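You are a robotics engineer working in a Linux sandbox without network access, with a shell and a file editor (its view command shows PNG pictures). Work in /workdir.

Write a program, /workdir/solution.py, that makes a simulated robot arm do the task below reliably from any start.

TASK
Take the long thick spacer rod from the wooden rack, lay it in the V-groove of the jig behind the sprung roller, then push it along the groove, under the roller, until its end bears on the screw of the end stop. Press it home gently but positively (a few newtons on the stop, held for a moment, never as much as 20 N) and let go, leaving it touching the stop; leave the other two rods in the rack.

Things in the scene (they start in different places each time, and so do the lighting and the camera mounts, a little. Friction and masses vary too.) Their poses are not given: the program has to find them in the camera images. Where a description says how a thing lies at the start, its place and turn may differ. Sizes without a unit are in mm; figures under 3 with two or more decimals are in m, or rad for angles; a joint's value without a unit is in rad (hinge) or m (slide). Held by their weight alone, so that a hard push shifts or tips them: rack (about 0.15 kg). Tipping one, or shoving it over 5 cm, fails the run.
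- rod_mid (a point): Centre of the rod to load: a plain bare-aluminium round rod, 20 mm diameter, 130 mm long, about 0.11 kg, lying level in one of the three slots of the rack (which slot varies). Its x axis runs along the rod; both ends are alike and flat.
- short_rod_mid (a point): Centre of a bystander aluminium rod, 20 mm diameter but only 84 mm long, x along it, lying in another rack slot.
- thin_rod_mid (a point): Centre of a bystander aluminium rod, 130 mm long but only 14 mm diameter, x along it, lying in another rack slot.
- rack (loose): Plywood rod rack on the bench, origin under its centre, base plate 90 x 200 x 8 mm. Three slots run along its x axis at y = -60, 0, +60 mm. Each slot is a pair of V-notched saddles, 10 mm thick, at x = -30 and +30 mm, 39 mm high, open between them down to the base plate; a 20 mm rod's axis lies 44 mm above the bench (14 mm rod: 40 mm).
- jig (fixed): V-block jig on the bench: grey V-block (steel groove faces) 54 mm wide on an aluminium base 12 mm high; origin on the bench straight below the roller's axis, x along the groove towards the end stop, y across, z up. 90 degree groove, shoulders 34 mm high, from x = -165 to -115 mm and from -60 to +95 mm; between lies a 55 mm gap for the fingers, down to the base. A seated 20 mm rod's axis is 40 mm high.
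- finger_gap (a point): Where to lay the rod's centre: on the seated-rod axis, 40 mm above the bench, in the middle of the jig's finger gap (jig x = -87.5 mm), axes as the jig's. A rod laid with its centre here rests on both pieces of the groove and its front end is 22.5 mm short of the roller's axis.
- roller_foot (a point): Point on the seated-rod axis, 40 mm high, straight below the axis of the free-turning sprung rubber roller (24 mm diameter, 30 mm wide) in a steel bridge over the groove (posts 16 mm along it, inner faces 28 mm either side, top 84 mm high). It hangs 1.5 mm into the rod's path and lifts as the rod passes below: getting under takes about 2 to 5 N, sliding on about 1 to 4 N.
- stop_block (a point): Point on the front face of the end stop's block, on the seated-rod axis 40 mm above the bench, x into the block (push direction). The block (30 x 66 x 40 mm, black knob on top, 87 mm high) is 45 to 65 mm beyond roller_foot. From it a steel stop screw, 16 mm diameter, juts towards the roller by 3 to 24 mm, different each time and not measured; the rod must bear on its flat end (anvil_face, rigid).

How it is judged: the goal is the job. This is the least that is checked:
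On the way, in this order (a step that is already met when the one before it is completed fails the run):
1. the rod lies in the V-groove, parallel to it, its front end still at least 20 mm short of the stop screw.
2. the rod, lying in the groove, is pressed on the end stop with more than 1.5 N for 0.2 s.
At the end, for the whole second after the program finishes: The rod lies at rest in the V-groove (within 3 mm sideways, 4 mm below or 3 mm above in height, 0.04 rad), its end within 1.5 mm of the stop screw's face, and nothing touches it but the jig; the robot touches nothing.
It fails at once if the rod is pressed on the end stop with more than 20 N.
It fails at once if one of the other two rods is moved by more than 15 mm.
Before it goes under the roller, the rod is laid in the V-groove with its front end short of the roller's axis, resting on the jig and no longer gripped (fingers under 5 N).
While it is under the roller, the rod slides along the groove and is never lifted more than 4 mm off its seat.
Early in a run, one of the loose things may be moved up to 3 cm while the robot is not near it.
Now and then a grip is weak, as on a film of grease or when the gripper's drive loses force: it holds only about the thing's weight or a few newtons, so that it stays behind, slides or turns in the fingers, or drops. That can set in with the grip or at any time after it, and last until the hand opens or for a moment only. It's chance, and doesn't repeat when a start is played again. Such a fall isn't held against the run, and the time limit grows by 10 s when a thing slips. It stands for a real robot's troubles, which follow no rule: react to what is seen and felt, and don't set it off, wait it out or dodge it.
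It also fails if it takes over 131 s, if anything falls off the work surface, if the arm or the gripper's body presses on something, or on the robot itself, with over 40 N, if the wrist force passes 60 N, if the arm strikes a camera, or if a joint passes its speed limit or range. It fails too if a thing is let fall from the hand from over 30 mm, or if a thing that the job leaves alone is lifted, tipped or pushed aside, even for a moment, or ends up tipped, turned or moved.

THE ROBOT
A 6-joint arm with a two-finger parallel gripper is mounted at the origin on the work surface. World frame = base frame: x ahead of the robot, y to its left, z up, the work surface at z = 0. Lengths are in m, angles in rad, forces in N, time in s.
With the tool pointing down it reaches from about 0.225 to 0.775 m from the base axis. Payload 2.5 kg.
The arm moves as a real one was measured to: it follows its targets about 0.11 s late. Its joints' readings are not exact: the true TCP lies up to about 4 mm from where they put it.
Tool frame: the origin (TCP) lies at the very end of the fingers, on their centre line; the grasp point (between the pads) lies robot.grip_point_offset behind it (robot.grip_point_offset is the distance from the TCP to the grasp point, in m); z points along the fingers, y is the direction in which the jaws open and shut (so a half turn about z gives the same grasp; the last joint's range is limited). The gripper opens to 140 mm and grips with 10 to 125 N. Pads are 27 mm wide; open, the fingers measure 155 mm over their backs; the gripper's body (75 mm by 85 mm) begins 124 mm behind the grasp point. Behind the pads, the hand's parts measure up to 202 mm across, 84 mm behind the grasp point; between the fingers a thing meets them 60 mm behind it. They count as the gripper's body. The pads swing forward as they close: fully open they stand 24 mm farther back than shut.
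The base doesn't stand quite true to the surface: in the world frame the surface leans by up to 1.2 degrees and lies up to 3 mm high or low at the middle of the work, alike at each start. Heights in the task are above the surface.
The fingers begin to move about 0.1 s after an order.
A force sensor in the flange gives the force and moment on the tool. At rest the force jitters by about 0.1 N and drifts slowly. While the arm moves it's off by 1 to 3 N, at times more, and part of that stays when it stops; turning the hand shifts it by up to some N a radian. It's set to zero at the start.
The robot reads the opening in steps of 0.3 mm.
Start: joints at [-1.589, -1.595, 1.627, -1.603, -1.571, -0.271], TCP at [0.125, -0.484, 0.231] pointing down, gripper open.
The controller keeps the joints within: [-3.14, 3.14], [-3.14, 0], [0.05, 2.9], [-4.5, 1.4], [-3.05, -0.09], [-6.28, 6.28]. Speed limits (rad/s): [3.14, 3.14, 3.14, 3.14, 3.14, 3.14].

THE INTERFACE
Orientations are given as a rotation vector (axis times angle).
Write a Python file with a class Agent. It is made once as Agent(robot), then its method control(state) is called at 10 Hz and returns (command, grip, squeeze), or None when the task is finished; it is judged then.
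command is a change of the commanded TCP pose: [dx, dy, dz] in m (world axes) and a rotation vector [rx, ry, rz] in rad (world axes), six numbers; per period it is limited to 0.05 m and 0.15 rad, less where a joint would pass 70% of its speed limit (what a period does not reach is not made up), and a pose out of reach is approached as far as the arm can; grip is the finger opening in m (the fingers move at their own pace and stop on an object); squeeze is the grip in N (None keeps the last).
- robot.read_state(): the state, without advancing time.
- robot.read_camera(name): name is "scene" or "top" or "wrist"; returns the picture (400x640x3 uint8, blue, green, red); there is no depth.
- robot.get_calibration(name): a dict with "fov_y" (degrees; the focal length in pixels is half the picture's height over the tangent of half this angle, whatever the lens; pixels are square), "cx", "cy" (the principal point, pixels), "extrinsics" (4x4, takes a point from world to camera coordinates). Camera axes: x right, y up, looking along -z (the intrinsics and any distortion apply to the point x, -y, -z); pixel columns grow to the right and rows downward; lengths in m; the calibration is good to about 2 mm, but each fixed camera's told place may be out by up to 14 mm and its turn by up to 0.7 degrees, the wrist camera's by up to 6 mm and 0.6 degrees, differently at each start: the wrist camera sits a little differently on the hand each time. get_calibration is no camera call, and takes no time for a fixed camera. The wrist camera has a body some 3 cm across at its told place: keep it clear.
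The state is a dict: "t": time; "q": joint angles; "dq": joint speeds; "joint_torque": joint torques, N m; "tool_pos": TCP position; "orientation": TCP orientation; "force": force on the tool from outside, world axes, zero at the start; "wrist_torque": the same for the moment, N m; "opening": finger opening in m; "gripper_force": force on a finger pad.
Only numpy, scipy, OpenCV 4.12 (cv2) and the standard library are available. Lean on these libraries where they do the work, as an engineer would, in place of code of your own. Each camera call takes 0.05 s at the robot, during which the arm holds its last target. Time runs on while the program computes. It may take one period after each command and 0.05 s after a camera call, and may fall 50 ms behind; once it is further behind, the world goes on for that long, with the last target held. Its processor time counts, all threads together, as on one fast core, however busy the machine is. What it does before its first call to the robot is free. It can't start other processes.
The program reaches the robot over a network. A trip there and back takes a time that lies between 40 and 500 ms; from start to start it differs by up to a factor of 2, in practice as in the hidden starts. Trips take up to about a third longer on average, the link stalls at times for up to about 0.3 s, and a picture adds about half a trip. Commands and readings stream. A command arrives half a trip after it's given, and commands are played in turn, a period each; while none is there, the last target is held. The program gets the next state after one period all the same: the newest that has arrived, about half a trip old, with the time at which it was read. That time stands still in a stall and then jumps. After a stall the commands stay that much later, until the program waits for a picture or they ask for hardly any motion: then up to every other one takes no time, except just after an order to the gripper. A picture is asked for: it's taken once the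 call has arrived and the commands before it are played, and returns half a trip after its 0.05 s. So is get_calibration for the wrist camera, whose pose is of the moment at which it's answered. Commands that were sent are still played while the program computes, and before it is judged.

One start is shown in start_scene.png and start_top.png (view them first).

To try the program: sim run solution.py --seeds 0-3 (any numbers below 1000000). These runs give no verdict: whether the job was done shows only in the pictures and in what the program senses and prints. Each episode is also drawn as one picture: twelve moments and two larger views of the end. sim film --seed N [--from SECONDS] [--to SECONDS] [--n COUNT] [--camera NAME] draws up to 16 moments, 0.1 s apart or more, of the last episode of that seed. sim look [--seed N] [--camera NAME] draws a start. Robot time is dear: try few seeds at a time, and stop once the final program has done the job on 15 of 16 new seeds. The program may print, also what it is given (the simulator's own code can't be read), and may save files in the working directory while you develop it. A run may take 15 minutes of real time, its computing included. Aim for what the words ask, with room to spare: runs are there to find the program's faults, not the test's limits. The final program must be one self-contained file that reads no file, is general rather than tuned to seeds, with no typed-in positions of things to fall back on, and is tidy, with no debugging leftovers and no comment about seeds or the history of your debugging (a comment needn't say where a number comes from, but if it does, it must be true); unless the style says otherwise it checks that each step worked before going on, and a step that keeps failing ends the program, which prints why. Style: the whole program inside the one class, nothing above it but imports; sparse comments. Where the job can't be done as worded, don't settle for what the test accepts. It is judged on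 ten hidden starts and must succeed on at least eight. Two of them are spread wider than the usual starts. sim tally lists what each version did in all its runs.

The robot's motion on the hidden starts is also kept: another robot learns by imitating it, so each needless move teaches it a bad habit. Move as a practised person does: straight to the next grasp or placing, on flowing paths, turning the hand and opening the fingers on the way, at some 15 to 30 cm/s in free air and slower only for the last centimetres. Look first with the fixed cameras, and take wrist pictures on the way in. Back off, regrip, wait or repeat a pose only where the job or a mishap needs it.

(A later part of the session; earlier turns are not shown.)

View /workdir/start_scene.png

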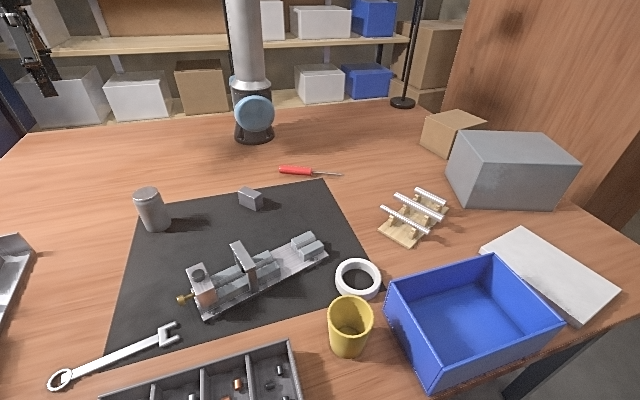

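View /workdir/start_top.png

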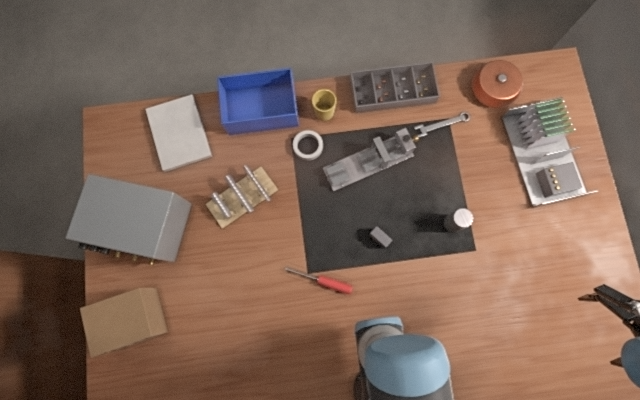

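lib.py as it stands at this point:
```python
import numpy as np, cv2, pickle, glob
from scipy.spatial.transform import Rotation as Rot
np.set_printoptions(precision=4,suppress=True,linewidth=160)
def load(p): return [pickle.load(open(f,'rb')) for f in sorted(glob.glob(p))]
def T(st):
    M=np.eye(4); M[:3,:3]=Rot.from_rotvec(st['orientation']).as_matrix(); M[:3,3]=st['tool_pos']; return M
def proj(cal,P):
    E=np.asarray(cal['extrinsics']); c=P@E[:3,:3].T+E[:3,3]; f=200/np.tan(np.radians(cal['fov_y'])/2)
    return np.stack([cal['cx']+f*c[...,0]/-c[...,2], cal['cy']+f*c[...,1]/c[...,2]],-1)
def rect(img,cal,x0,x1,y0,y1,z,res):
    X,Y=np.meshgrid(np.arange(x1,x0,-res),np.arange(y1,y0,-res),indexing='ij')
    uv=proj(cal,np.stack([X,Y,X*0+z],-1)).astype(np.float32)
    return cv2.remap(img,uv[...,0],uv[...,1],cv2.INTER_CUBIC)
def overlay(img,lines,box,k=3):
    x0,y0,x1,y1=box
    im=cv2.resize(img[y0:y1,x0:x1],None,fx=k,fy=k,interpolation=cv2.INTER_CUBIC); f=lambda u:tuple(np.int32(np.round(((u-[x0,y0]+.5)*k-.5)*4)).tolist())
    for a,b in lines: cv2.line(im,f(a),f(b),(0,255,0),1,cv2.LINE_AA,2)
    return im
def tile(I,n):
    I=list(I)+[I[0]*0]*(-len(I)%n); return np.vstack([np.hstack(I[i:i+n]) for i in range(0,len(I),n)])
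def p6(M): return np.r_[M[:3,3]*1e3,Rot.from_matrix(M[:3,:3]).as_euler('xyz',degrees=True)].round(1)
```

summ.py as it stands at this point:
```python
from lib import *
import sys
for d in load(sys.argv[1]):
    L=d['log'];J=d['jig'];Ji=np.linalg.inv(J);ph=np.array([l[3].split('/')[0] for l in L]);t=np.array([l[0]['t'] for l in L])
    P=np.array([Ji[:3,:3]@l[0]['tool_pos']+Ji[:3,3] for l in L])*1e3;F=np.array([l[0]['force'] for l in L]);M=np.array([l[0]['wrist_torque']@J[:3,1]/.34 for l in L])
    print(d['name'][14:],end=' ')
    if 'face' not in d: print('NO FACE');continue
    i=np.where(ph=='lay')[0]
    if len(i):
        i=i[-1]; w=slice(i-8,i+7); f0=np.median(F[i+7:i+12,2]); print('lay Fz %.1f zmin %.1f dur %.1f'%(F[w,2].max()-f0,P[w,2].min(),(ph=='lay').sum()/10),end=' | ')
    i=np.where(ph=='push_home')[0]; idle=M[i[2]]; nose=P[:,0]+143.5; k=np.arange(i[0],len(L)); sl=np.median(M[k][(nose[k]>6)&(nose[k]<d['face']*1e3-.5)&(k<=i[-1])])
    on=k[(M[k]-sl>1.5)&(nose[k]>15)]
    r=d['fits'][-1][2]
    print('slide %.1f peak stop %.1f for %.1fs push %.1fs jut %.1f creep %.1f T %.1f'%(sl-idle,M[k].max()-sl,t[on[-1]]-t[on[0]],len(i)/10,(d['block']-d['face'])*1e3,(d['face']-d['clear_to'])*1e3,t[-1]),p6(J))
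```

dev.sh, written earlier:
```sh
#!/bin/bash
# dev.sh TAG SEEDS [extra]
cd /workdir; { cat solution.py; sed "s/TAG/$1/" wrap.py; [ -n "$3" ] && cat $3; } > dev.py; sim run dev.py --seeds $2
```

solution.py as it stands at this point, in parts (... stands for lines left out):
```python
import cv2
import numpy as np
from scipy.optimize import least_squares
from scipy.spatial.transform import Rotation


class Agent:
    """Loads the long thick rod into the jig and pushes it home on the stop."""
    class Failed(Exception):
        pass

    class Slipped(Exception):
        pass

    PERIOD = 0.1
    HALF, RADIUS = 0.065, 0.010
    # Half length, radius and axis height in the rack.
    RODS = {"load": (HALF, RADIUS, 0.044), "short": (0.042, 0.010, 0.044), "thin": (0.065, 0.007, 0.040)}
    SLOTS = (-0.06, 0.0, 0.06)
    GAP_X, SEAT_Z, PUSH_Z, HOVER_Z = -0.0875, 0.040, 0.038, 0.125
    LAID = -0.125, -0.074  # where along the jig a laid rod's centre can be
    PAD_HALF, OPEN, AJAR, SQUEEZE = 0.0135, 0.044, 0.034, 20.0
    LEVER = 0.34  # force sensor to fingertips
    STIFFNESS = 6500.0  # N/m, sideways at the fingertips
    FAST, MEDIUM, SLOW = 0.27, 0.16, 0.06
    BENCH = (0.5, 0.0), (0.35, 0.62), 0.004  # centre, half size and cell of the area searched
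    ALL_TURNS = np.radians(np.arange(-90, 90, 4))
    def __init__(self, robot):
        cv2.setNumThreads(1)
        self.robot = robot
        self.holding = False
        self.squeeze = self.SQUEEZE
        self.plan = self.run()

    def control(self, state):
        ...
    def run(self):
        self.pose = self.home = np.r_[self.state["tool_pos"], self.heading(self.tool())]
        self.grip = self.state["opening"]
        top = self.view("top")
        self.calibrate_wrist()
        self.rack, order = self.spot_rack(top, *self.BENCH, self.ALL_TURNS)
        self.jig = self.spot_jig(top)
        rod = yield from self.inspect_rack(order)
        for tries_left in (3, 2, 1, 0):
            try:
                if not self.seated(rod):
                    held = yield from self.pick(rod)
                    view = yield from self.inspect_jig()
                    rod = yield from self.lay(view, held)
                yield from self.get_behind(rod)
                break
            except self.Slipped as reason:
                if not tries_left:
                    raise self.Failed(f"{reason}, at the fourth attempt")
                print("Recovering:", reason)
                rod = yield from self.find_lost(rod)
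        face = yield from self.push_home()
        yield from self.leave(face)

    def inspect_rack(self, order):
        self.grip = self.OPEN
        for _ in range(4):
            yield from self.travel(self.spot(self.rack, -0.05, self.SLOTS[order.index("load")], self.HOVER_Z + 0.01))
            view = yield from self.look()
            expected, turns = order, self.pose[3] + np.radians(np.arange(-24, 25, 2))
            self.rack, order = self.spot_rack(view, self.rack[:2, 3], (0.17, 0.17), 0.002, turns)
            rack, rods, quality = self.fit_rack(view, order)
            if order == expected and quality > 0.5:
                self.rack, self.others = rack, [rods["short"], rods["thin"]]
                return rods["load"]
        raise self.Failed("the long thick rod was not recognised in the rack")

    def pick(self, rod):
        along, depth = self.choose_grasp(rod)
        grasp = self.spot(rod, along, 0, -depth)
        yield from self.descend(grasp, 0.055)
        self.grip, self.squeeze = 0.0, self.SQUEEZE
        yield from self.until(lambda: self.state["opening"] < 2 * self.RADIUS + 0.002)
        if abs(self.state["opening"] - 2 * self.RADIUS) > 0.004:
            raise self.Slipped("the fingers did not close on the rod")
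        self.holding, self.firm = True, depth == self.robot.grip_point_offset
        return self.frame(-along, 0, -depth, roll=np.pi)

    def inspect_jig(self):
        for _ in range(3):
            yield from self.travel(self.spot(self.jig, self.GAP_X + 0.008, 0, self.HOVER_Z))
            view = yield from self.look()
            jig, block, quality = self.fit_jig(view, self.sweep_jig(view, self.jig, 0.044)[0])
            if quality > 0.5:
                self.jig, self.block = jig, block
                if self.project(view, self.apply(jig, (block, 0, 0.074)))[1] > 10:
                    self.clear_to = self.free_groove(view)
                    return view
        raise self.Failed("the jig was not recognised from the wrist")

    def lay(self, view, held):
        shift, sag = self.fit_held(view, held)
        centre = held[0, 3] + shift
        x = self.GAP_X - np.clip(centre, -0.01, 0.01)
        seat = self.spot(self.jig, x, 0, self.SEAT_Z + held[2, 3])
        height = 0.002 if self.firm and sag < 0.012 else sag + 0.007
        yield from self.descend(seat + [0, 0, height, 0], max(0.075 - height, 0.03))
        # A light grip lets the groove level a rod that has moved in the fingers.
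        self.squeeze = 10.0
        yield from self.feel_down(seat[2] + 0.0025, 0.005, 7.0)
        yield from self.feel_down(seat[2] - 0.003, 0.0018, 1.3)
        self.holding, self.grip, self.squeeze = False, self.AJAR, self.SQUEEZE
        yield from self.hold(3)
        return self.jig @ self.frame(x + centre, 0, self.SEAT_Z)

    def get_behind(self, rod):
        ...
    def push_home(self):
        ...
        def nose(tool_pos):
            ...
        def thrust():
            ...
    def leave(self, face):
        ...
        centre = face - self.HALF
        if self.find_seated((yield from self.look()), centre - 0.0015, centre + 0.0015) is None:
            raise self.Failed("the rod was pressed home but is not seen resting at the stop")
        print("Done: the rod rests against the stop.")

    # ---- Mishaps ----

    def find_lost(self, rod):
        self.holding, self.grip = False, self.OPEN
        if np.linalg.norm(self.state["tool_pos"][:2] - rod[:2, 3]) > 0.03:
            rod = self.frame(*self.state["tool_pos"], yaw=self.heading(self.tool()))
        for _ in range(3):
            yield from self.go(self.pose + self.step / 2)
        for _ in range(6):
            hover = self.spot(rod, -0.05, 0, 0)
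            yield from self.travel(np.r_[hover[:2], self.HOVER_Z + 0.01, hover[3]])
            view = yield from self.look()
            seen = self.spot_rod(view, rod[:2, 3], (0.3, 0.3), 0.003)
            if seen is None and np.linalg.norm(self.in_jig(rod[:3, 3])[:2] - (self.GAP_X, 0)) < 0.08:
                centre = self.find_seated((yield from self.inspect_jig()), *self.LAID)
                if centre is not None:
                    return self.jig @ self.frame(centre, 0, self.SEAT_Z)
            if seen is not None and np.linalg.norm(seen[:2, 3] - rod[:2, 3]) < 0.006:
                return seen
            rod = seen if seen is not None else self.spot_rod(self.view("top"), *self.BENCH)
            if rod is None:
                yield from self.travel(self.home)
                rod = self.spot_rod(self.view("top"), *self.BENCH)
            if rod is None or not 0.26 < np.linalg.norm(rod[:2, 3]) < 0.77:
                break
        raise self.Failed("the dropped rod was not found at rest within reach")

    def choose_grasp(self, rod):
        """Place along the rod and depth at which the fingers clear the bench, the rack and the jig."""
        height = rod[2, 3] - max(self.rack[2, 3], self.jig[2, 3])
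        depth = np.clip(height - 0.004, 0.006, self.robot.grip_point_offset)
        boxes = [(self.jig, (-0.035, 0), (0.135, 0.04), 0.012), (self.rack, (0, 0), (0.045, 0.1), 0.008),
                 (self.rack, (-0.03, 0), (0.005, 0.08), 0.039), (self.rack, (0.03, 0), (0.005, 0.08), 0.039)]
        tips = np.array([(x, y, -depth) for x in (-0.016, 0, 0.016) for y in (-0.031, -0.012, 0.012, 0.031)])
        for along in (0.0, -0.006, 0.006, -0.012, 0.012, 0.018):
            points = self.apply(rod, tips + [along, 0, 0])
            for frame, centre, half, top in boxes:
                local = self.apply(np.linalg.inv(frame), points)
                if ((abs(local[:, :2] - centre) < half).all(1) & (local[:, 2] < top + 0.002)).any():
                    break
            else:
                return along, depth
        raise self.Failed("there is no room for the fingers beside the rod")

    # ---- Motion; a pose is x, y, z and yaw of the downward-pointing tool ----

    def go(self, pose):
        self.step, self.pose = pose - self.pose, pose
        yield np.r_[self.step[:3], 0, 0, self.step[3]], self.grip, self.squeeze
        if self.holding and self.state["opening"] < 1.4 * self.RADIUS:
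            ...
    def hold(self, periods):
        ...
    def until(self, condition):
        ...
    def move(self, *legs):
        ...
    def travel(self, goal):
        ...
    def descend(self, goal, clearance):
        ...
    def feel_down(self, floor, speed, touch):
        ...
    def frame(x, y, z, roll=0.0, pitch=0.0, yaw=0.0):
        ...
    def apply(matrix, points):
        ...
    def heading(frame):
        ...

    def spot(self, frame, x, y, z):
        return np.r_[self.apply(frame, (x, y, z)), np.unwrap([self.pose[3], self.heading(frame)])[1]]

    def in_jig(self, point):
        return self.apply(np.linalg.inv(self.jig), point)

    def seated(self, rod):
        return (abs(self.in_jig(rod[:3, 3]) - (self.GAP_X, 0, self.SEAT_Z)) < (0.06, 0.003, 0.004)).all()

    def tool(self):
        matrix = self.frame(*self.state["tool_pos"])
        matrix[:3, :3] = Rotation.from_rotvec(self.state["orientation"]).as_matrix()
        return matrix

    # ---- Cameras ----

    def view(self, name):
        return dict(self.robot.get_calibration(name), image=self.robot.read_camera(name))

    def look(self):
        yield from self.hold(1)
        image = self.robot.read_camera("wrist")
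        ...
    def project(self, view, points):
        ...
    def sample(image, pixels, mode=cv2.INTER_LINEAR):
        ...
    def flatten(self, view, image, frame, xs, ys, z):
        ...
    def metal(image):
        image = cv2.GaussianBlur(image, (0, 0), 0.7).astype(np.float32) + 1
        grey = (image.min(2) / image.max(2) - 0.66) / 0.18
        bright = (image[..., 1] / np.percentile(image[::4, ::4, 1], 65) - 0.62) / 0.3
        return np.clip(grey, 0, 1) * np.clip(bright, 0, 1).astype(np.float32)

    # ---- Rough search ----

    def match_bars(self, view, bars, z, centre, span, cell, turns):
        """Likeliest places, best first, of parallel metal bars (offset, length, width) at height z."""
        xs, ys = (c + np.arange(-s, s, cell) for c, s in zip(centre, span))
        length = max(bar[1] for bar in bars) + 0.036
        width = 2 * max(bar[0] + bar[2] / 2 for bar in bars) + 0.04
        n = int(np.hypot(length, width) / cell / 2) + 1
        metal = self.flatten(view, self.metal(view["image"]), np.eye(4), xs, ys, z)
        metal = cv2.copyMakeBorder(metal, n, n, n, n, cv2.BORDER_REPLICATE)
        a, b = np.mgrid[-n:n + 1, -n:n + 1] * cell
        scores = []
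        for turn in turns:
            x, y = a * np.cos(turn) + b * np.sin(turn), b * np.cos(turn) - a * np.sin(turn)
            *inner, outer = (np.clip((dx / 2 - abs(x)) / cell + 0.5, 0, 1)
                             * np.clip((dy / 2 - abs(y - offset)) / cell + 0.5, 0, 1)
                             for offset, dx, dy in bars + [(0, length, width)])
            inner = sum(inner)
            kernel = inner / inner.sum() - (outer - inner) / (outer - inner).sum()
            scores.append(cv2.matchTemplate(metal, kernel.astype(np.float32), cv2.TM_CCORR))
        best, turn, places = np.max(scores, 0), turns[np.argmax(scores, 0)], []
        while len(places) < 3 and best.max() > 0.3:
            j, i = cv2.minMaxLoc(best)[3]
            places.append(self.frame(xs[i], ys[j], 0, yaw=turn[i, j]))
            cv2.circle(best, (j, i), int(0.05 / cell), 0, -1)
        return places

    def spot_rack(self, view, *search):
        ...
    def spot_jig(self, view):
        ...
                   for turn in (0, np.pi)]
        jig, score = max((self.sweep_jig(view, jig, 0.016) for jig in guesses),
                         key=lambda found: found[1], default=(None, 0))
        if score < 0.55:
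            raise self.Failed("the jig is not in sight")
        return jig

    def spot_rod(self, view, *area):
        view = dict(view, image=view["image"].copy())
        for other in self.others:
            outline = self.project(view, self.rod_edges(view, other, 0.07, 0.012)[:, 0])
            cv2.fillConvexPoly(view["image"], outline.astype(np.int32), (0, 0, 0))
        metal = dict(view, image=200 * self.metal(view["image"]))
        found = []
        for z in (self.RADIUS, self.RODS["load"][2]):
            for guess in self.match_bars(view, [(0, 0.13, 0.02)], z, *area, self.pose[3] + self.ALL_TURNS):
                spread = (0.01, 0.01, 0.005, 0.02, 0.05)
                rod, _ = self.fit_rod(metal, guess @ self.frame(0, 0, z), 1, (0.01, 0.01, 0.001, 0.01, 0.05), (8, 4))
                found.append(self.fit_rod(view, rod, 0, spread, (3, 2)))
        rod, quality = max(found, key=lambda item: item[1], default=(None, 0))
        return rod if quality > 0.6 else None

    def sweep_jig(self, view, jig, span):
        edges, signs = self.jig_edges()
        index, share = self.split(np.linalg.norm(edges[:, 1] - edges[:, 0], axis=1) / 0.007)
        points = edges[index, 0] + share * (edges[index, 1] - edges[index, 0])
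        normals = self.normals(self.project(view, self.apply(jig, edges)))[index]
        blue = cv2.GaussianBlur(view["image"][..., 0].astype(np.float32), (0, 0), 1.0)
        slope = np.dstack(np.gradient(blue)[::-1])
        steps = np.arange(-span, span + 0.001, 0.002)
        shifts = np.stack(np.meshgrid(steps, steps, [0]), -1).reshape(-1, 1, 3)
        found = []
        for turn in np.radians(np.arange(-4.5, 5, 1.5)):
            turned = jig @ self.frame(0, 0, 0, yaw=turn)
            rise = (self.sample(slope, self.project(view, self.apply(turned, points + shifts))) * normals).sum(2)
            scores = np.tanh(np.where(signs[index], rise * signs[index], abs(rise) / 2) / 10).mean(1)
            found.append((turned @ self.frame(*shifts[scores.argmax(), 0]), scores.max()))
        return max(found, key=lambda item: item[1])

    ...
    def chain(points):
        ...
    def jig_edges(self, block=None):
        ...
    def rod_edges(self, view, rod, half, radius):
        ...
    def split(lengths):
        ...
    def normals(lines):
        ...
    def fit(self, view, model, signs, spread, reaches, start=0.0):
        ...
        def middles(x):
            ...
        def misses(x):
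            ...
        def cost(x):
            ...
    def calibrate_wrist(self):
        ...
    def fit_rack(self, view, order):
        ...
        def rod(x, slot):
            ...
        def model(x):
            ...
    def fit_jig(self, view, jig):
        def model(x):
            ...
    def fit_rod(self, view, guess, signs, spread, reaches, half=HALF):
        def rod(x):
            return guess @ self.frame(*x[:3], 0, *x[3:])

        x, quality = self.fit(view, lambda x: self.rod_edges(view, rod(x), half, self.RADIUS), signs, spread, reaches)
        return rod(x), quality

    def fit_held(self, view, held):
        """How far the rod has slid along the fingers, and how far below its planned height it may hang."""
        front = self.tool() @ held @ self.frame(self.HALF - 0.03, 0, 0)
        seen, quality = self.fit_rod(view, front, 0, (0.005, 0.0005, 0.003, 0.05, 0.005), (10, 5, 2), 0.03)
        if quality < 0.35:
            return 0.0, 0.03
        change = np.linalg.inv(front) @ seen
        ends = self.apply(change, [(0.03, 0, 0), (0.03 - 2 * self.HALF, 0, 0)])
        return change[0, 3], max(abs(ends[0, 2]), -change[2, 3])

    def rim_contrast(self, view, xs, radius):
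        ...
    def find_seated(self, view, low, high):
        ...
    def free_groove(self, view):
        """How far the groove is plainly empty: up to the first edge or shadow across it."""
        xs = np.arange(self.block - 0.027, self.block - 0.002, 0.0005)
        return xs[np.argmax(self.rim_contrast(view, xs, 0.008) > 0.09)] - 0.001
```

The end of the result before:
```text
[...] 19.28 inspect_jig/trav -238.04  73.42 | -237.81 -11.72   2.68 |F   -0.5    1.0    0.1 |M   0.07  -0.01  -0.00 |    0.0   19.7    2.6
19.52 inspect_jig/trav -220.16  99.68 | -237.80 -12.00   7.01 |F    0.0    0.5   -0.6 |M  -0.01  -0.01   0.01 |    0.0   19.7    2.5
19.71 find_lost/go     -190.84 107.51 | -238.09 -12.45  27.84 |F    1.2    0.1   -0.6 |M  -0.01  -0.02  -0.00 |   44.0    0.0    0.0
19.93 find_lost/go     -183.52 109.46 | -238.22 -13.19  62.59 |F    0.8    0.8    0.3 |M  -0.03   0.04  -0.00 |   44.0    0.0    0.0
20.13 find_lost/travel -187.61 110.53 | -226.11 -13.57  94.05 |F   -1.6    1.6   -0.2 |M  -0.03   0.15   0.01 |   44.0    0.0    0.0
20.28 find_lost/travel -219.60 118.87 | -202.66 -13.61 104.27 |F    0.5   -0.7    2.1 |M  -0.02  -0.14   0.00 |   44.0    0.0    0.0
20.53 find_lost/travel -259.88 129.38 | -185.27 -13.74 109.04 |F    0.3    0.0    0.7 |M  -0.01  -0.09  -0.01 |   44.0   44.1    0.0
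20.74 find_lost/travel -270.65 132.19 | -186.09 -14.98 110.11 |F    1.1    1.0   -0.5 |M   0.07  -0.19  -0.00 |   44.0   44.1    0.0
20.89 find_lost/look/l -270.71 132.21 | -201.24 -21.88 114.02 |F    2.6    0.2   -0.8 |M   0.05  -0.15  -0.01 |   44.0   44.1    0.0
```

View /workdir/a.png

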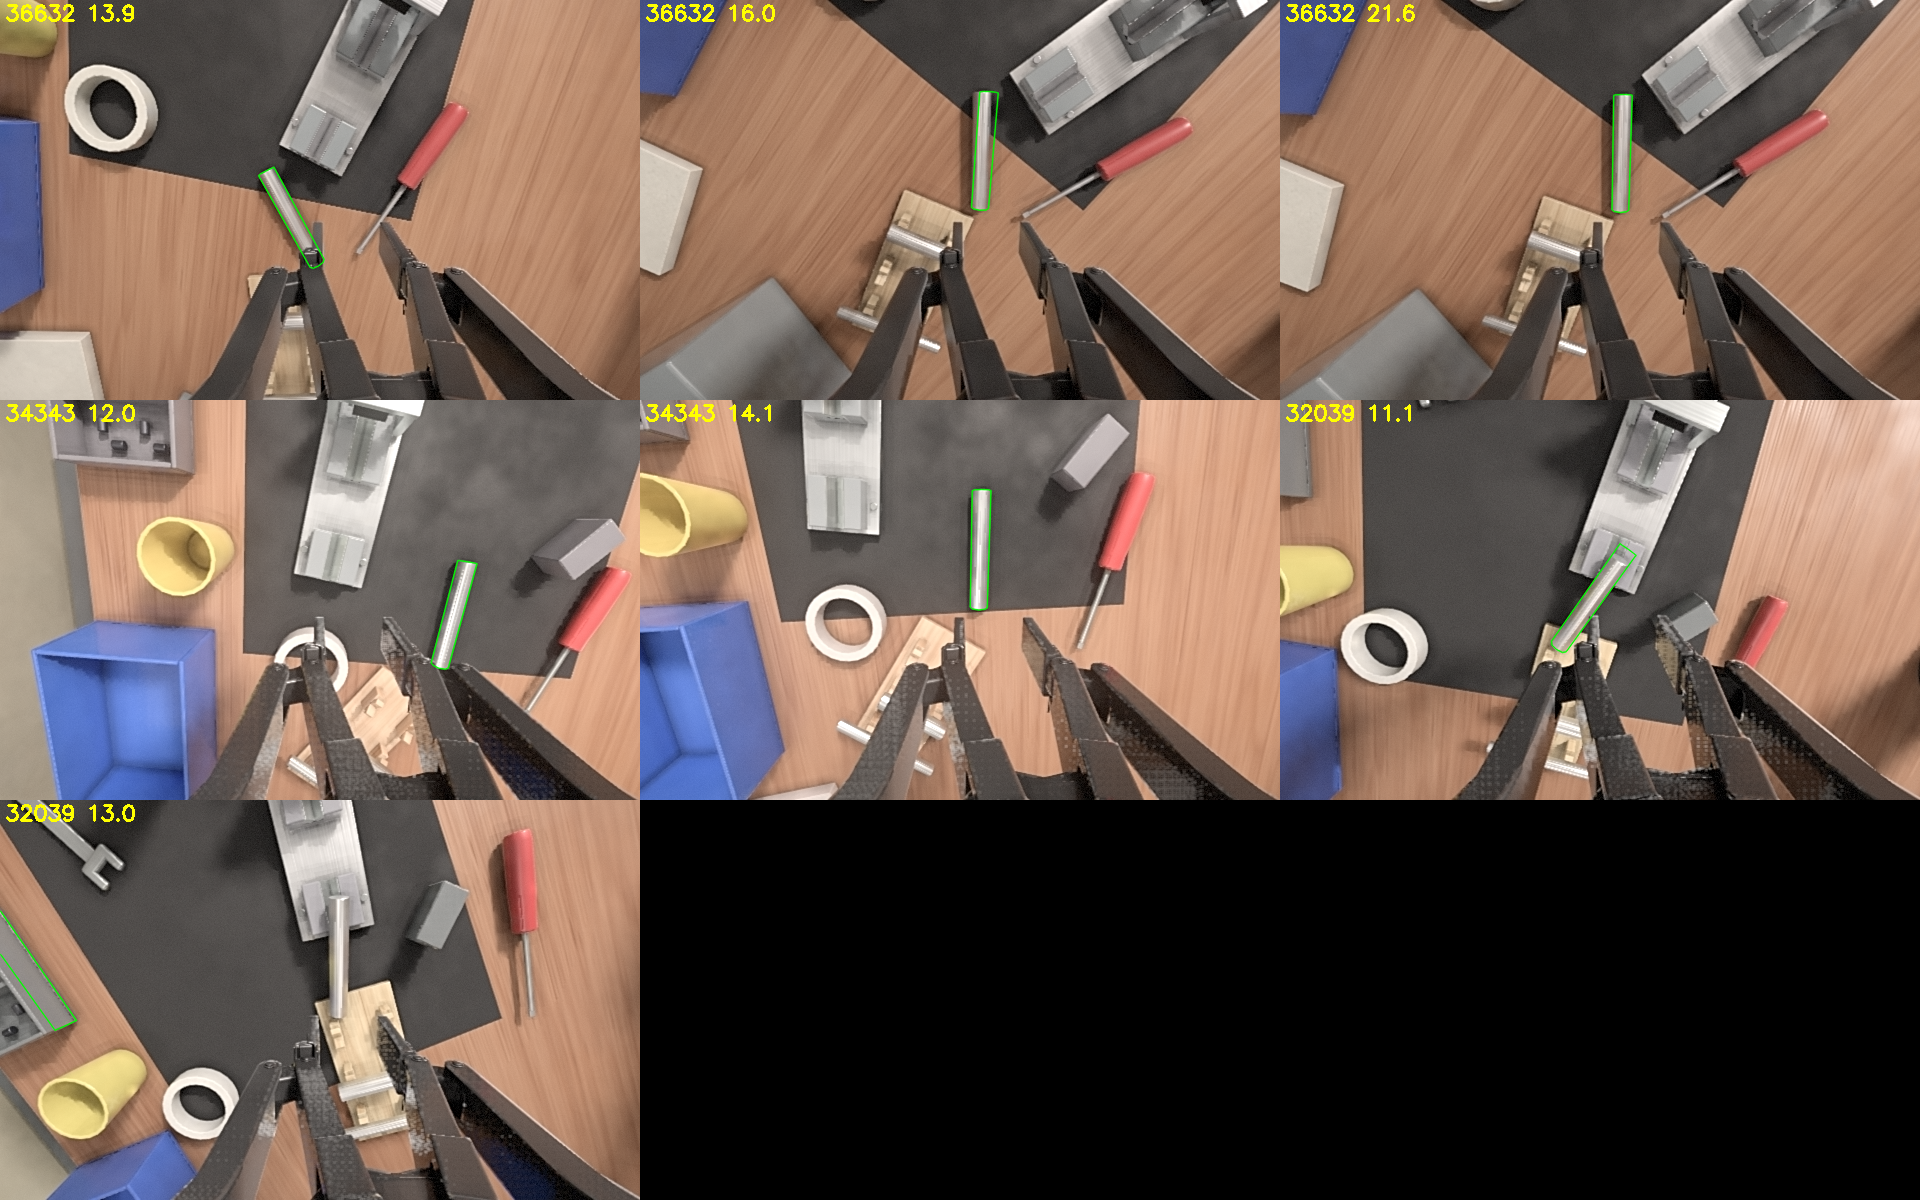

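```bash
cd /workdir; cat > ed.py <<'E'
s=open('solution.py').read()
def sub(a,b,new):
    global s
    i=s.index(a); j=s.index(b,i) if b else len(s); s=s[:i]+new+s[j:]
def rep(a,b):
    global s
    assert a in s,a; s=s.replace(a,b)
def done(): open('solution.py','w').write(s)
E
python3 - <<'E'
from ed import *
sub("    def find_lost(","    def choose_grasp",'''    def find_lost(self, rod):
        self.holding, self.grip, self.squeeze = False, self.OPEN, self.SQUEEZE
        guess, earlier = rod, None
        if np.linalg.norm(self.state["tool_pos"][:2] - rod[:2, 3]) > 0.03:
            guess = self.frame(*self.state["tool_pos"], yaw=self.heading(self.tool()))
        for _ in range(3):
            yield from self.go(self.pose + self.step / 2)
        for _ in range(7):
            hover = self.spot(guess, -0.06, 0, 0)
            if earlier:
                hover = max((self.spot(guess, -0.06, side, 0) for side in (-0.05, 0.05)),
                            key=lambda pose: np.linalg.norm(pose[:2] - self.pose[:2]))
            yield from self.travel(np.r_[hover[:2], self.HOVER_Z + 0.01, hover[3]])
            view = yield from self.look()
            seen = self.spot_rod(view, guess, guess[:2, 3], (0.3, 0.3), 0.003)
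            if seen is None:
                earlier = None
                guess = yield from self.search_widely(guess)
                if self.seated(guess):
                    return guess
                continue
            if np.linalg.norm(self.rod_ends(view, seen) - self.rod_ends(view, rod), axis=1).max() < 2:
                return rod
            settled = self.triangulate([earlier, (view, seen)]) if earlier else None
            if settled is not None:
                return settled
            guess, earlier = seen, (view, seen)
        raise self.Failed("the dropped rod was not found at rest")

    def search_widely(self, guess):
        if np.linalg.norm(self.in_jig(guess[:3, 3])[:2] - (self.GAP_X, 0)) < 0.08:
            centre = self.find_seated((yield from self.inspect_jig()), *self.LAID)
            if centre is not None:
                return self.jig @ self.frame(centre, 0, self.SEAT_Z)
        rod = self.spot_rod(self.view("top"), guess, *self.BENCH)
        if rod is None:
            yield from self.travel(self.home)
            rod = self.spot_rod(self.view("top"), guess, *self.BENCH)
        if rod is None or not 0.26 < np.linalg.norm(rod[:2, 3]) < 0.77:
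            raise self.Failed("the dropped rod is not in sight within reach")
        return rod

''')
rep('''        height = rod[2, 3] - max(self.rack[2, 3], self.jig[2, 3])
        depth = np.clip(height - 0.004, 0.006, self.robot.grip_point_offset)
''','''        depth = min(self.height(rod) - 0.0035, self.robot.grip_point_offset)
''')
rep('''        boxes = [(self.jig, (-0.035, 0), (0.135, 0.04), 0.012), (self.rack, (0, 0), (0.045, 0.1), 0.008),
''','''        boxes = [(self.jig, (-0.035, 0), (0.135, 0.04), 0.012), (self.jig, (-0.14, 0), (0.025, 0.027), 0.034),
                 (self.jig, (0, 0), (0.06, 0.027), 0.034), (self.jig, (0.045, 0), (0.055, 0.038), 0.087),
                 (self.rack, (0, 0), (0.045, 0.1), 0.008),
''')
sub("        tips = np.array([(x, y, -depth)","            for frame, centre",'''        tips = np.array([(x, y, 0) for x in (-0.015, 0, 0.015) for y in (-0.031, -0.012, 0.012, 0.031)])
        for depth, along in product((depth, min(depth, 0.006)), (0, -0.006, 0.006, -0.012, 0.012, 0.018, 0.026)):
            points = self.apply(self.levelled(rod, along), tips - [0, 0, depth])
''')
rep("import cv2\n","from itertools import product\n\nimport cv2\n")
rep('''        grasp = self.spot(rod, along, 0, -depth)
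        yield from self.descend(grasp, 0.055)
''','''        hand = self.levelled(rod, along) @ self.frame(0, 0, -depth, roll=np.pi)
        yield from self.descend(self.spot(hand, 0, 0, 0), 0.055)
''')
rep('''        self.holding, self.firm = True, depth == self.robot.grip_point_offset
        return self.frame(-along, 0, -depth, roll=np.pi)
''','''        self.holding = True
        return np.linalg.inv(hand) @ rod
''')
rep("        self.holding = False\n        self.squeeze","        self.holding, self.firm = False, True\n        self.squeeze")
rep("        self.holding, self.grip, self.squeeze = False, self.OPEN, self.SQUEEZE","        self.holding, self.firm, self.grip, self.squeeze = False, False, self.OPEN, self.SQUEEZE")
rep("else sag + 0.007\n","else sag + 0.006 + abs(held[2, 0]) * self.HALF\n")
rep('''    def seated(self, rod):
        return (abs(self.in_jig(rod[:3, 3]) - (self.GAP_X, 0, self.SEAT_Z)) < (0.06, 0.003, 0.004)).all()
''','''    def seated(self, rod):
        ends = self.in_jig(self.apply(rod, self.ENDS))
        return (abs(ends - (self.GAP_X, 0, self.SEAT_Z)) < (0.11, 0.003, 0.006)).all()

    def levelled(self, rod, along):
        return self.frame(*self.apply(rod, (along, 0, 0)), yaw=self.heading(rod))

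    def height(self, rod):
        places = (self.apply(np.linalg.inv(frame), rod[:3, 3]) for frame in (self.rack, self.jig))
        return min(places, key=np.linalg.norm)[2]
''')
rep("    # Half length, radius","    ENDS = (HALF, 0, 0), (-HALF, 0, 0)\n    # Half length, radius")
rep("def spot_rod(self, view, *area):","def spot_rod(self, view, near, *area):")
sub("        found = []\n        for z in (self.RADIUS","    def sweep_jig",'''        best, best_score, z = None, 0.5, 0.022
        for place in self.match_bars(view, [(0, 0.13, 0.02)], z, *area, self.pose[3] + self.ALL_TURNS, 4):
            line, _ = self.fit_rod(metal, place @ self.frame(0, 0, z), 1, (0.01, 0.01, 0.01, 0.01, 0.05), (8, 4))
            for shift in (0, -0.015, 0.015):
                rod, quality = self.fit_rod(view, line @ self.frame(shift, 0, 0), 0,
                                            (0.01, 0.005, 0.02, 0.05, 0.03), (6, 3, 2))
                ends = self.rod_ends(view, rod)
                score = quality - 0.4 * np.linalg.norm(rod[:2, 3] - near[:2, 3])
                in_view = (ends > 0).all() and (ends < view["image"].shape[1::-1]).all()
                if score > best_score and in_view and -0.015 < rod[2, 3] < 0.08:
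                    best, best_score = rod, score
        return best

''')
rep("def match_bars(self, view, bars, z, centre, span, cell, turns):","def match_bars(self, view, bars, z, centre, span, cell, turns, count=3):")
rep("len(places) < 3 and best.max() > 0.3","len(places) < count and best.max() > 0.25")
rep("    def fit_held(",'''    def rod_ends(self, view, rod):
        return self.project(view, self.apply(rod, self.ENDS))

    def triangulate(self, sightings):
        def rod(x):
            return sightings[-1][1] @ self.frame(*x[:3], 0, *x[3:])

        def misses(x):
            return np.ravel([self.rod_ends(view, rod(x)) - self.rod_ends(view, seen) for view, seen in sightings])

        result = least_squares(misses, np.zeros(5))
        settled = rod(result.x)
        sunk = self.RADIUS - self.height(settled)
        if abs(result.fun).max() > 2 or sunk > 0.008:
            return None
        return self.frame(0, 0, max(sunk, 0)) @ settled

    def fit_held(''')
rep('''        ends = self.apply(change, [(0.03, 0, 0), (0.03 - 2 * self.HALF, 0, 0)])
        return change[0, 3], max(abs(ends[0, 2]), -change[2, 3])
''','''        return change[0, 3], max(abs(self.apply(change, (0.03, 0, 0))[2]), -change[2, 3])
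''')
rep('''        return xs[np.argmax(self.rim_contrast(view, xs, 0.008) > 0.09)] - 0.001
''','''        contrast = self.rim_contrast(view, xs, 0.008)
        return xs[np.argmax(contrast > np.clip(0.55 * contrast.max(), 0.09, 0.14))] - 0.001
''')
rep('''                if not self.seated(rod):
                    held = yield from self.pick(rod)
                    view = yield from self.inspect_jig()
                    rod = yield from self.lay(view, held)
''','''                if not self.seated(rod):
                    held = yield from self.pick(rod)
                    view = yield from self.inspect_jig()
                    rod = yield from self.lay(view, held)
''')
rep('''            view = yield from self.look()
            jig, block, quality = self.fit_jig(view, self.sweep_jig(view, self.jig, 0.044)[0])
            if quality > 0.5:
                self.jig, self.block = jig, block
                if self.project(view, self.apply(jig, (block, 0, 0.074)))[1] > 10:
                    self.clear_to = self.free_groove(view)
                    return view
''','''            view = yield from self.look()
            jig, block, quality = self.fit_jig(view, self.sweep_jig(view, self.jig, 0.044)[0])
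            if quality > 0.5:
                self.jig = jig
                if self.project(view, self.apply(jig, (block, 0, 0.074)))[1] > 10:
                    self.block = block
                    self.clear_to = self.free_groove(view)
                    return view
''')
rep('''            if settled is not None:
                return settled
''','''            if settled is not None:
                if self.block is None and (abs(self.in_jig(settled[:3, 3])[:2]) < (0.23, 0.1)).all():
                    yield from self.inspect_jig()
                return settled
''')
rep("        self.plan = self.run()","        self.block = None\n        self.plan = self.run()")
done()
E
cat > t7.py <<'E'
from lib import *
import sys,time
from solution import Agent
I=[]
for d in load(sys.argv[1]):
    a=Agent(None); a.rack,a.jig,a.others=d['rack'],d['jig'],d['others']; e=None
    for k,(n,v,st) in enumerate(d['pics']):
        if k<2 or not(n=='top' or 'find_lost' in n): continue
        a.pose=np.r_[st['tool_pos'],a.heading(T(st))]; g=T(st)@a.frame(.05,0,0); t=time.process_time()
        r=a.spot_rod(v,g,*((g[:2,3],(.3,.3),.003) if n!='top' else a.BENCH))
        print(d['name'][-9:-4],n,round(time.process_time()-t,2),r is not None and (p6(r),round(a.fit_rod(v,r,0,[1e-4]*5,(2,))[1],2)),end=' ')
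        if r is not None and e and n!='top': s=a.triangulate([e,(v,r)]); print('tri',s is not None and (p6(s),a.height(s)),end='')
        print(); e=(v,r) if r is not None and n!='top' else None
        I.append(overlay(v['image'],a.project(v,a.rod_edges(v,r,.065,.01)) if r is not None else [],(0,0,640,400),1))
cv2.imwrite('a.png',tile(I,3))
E
python3 t7.py 'data/d1*'
cat > d2.py <<'E'

Logged = Agent
class Agent(Logged):
    n=0
    def control(s, st):
        c=super().control(st)
        if c is not None and s.holding and s.n<3:
            mode=int(s.rack[0,3]*1e6)%3; p=s.in_jig(s.pose[:3]); d=np.hypot(p[0]+.08,p[1])
            if s.n or [d<.06,d<.002,d<.02 and p[2]<.085][mode]:
                if s.n==0: print('drop mode',mode)
                s.n+=1; return c[0],.03,c[2]
        return c
E
./dev.sh d2 14-17 d2.py | cut -c1-200 | grep -v -e drawn -e calibrate; python3 summ.py 'data/d2*'; python3 t7.py 'data/d2*'
```

View /workdir/a.png

```text
36632 find_lost/look/look/hold/go 0.31 (array([480.6, 185.3,   6.3,  -0. ,   0.3, -51.1]), np.float64(0.7)) 
36632 find_lost/look/look/hold/go 0.36 (array([481.4, 182. ,   9.6,   0. ,   0.8, -51.1]), np.float64(0.84)) tri (array([480.8, 183. ,  12.2,  -0. ,  -2.1, -51.2]), np.float64(0.010604342410141306))
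36632 find_lost/look/look/hold/go 0.3 (array([477.6, 179.3,  10. ,   0. ,   0.1, -54.3]), np.float64(0.83)) tri False
34343 find_lost/look/look/hold/go 0.29 (array([505.8,  84.6,   8.5,   0. ,   0.1, -93.5]), np.float64(0.91)) 
34343 find_lost/look/look/hold/go 0.3 (array([507.8,  85.3,  10.5,   0. ,   0.6, -93.5]), np.float64(1.0)) tri (array([507.5,  84.8,  11.1,   0. ,  -0.5, -93.3]), np.float64(0.010196712655169787))
32039 find_lost/look/look/hold/go 0.36 (array([ 490.8,   13.8,   16.6,   -0. ,   -3.1, -113.6]), np.float64(0.86)) 
32039 find_lost/look/look/hold/go 0.34 False 
seed 14: ran (34.59 s, 2.88 s of it while the program computed)
  peaks (forces smoothed over 0.04 s; joint_speed as a share of its limit): {'wrist_N': 3.58, 'joint_speed': 0.55}
  printed:
    /workdir/data/d2_778530672539.pkl
    drop mode 0
    held shift 0.0 sag 30.0 False
    Recovering: the rod slipped out of the fingers
    Stopped: the dropped rod was not found at rest
seed 15: stopped at 47.06 s: the force at the wrist passed 60 N (47.06 s, 4.21 s of it while the program computed)
  peaks (forces smoothed over 0.04 s; joint_speed as a share of its limit): {'wrist_N': 62.34, 'joint_speed': 0.69}
  printed:
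    /workdir/data/d2_778411639044.pkl
    drop mode 1
    held shift 1.5 sag 5.2 True
    Recovering: the rod slipped out of the fingers
    Recovering: the fingers did not close on the rod
seed 16: stopped at 12.77 s: the force at the wrist passed 60 N (12.77 s, 0.52 s of it while the program computed)
  peaks (forces smoothed over 0.04 s; joint_speed as a share of its limit): {'wrist_N': 61.81, 'joint_speed': 0.28}
  printed:
    /workdir/data/d2_778285493854.pkl
    held shift 0.4 sag 3.1 True
    drop mode 2
seed 17: stopped at 11.82 s: the force at the wrist passed 60 N (11.82 s, 0.57 s of it while the program computed)
  peaks (forces smoothed over 0.04 s; joint_speed as a share of its limit): {'wrist_N': 60.32, 'joint_speed': 0.31}
  printed:
    /workdir/data/d2_778389500088.pkl
    held shift 0.4 sag 1.6 True
    drop mode 2
4 run
d2_778285493854.pkl NO FACE
d2_778389500088.pkl NO FACE
d2_778411639044.pkl NO FACE
d2_778530672539.pkl NO FACE
39044 find_lost/look/look/hold/go 0.33 (array([ 822.9, -207.6,    5.1,    0. ,   -0.7,  -90.2]), np.float64(0.64)) 
39044 find_lost/look/look/until/hold/go 0.37 (array([ 665.3,  -94.2,   27.9,    0. ,    1.9, -101.7]), np.float64(0.64)) tri False
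39044 find_lost/look/look/hold/go 0.35 False 
39044 find_lost/look/look/until/hold/go 0.38 False 
39044 top 0.3 (array([ 571.6, -371. ,   11.4,   -0. ,   -0.2,  -70.4]), np.float64(0.78)) 
39044 find_lost/look/look/hold/go 0.38 (array([ 566.5, -367.7,   29.6,    0. ,    2.1,  -66.9]), np.float64(0.76)) 
39044 find_lost/look/look/hold/go 0.38 (array([ 562.6, -368.4,   30.3,    0. ,    1.7,  -66.7]), np.float64(0.74)) tri (array([ 564.7, -368.2,   26.2,    0. ,    3.9,  -66.7]), np.float64(0.0353893993532803))
39044 find_lost/look/look/hold/go 0.35 (array([ 568.7, -371.3,   -5.9,   -0. ,   -2.9,  -69.4]), np.float64(0.74)) tri False
39044 find_lost/look/look/hold/go 0.37 (array([ 565.7, -371.1,    7.9,    0. ,   -0.4,  -70. ]), np.float64(0.84)) tri False
39044 find_lost/look/look/hold/go 0.35 (array([ 569.6, -377.7,   30.2,    0. ,    0.1,  -69.8]), np.float64(0.8)) tri False
39044 find_lost/look/look/hold/go 0.35 (array([ 567.4, -370.3,    8. ,   -0. ,   -0.7,  -72.4]), np.float64(0.71)) tri False
39044 find_lost/look/look/hold/go 0.35 (array([ 563.6, -378.4,   34.1,    0. ,    0.4,  -70.2]), np.float64(0.87)) tri False
72539 find_lost/look/look/hold/go 0.31 False 
72539 find_lost/look/look/hold/go 0.34 (array([728.9, 460.9,  38. ,  -0. ,   1.6, -78.4]), np.float64(0.61)) 
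72539 find_lost/look/look/until/hold/go 0.29 (array([731.3, 471.3,  41.5,  -0. ,   0.7, -78.3]), np.float64(0.58)) tri False
72539 find_lost/look/look/hold/go 0.3 False 
72539 top 0.31 (array([ 692.5, -310. ,   14.7,   -0. ,    0.1,  -64. ]), np.float64(0.94)) 
72539 find_lost/look/look/hold/go 0.37 (array([ 691.1, -315.9,   30.2,   -0. ,    0.9,  -67.1]), np.float64(0.67)) 
72539 find_lost/look/look/hold/go 0.34 (array([ 690.1, -317.6,   29.5,    0. ,    2. ,  -63.8]), np.float64(0.82)) tri False
72539 find_lost/look/look/hold/go 0.37 (array([ 698.7, -323.8,   31. ,   -0. ,    0.8,  -67.5]), np.float64(0.7)) tri False
```

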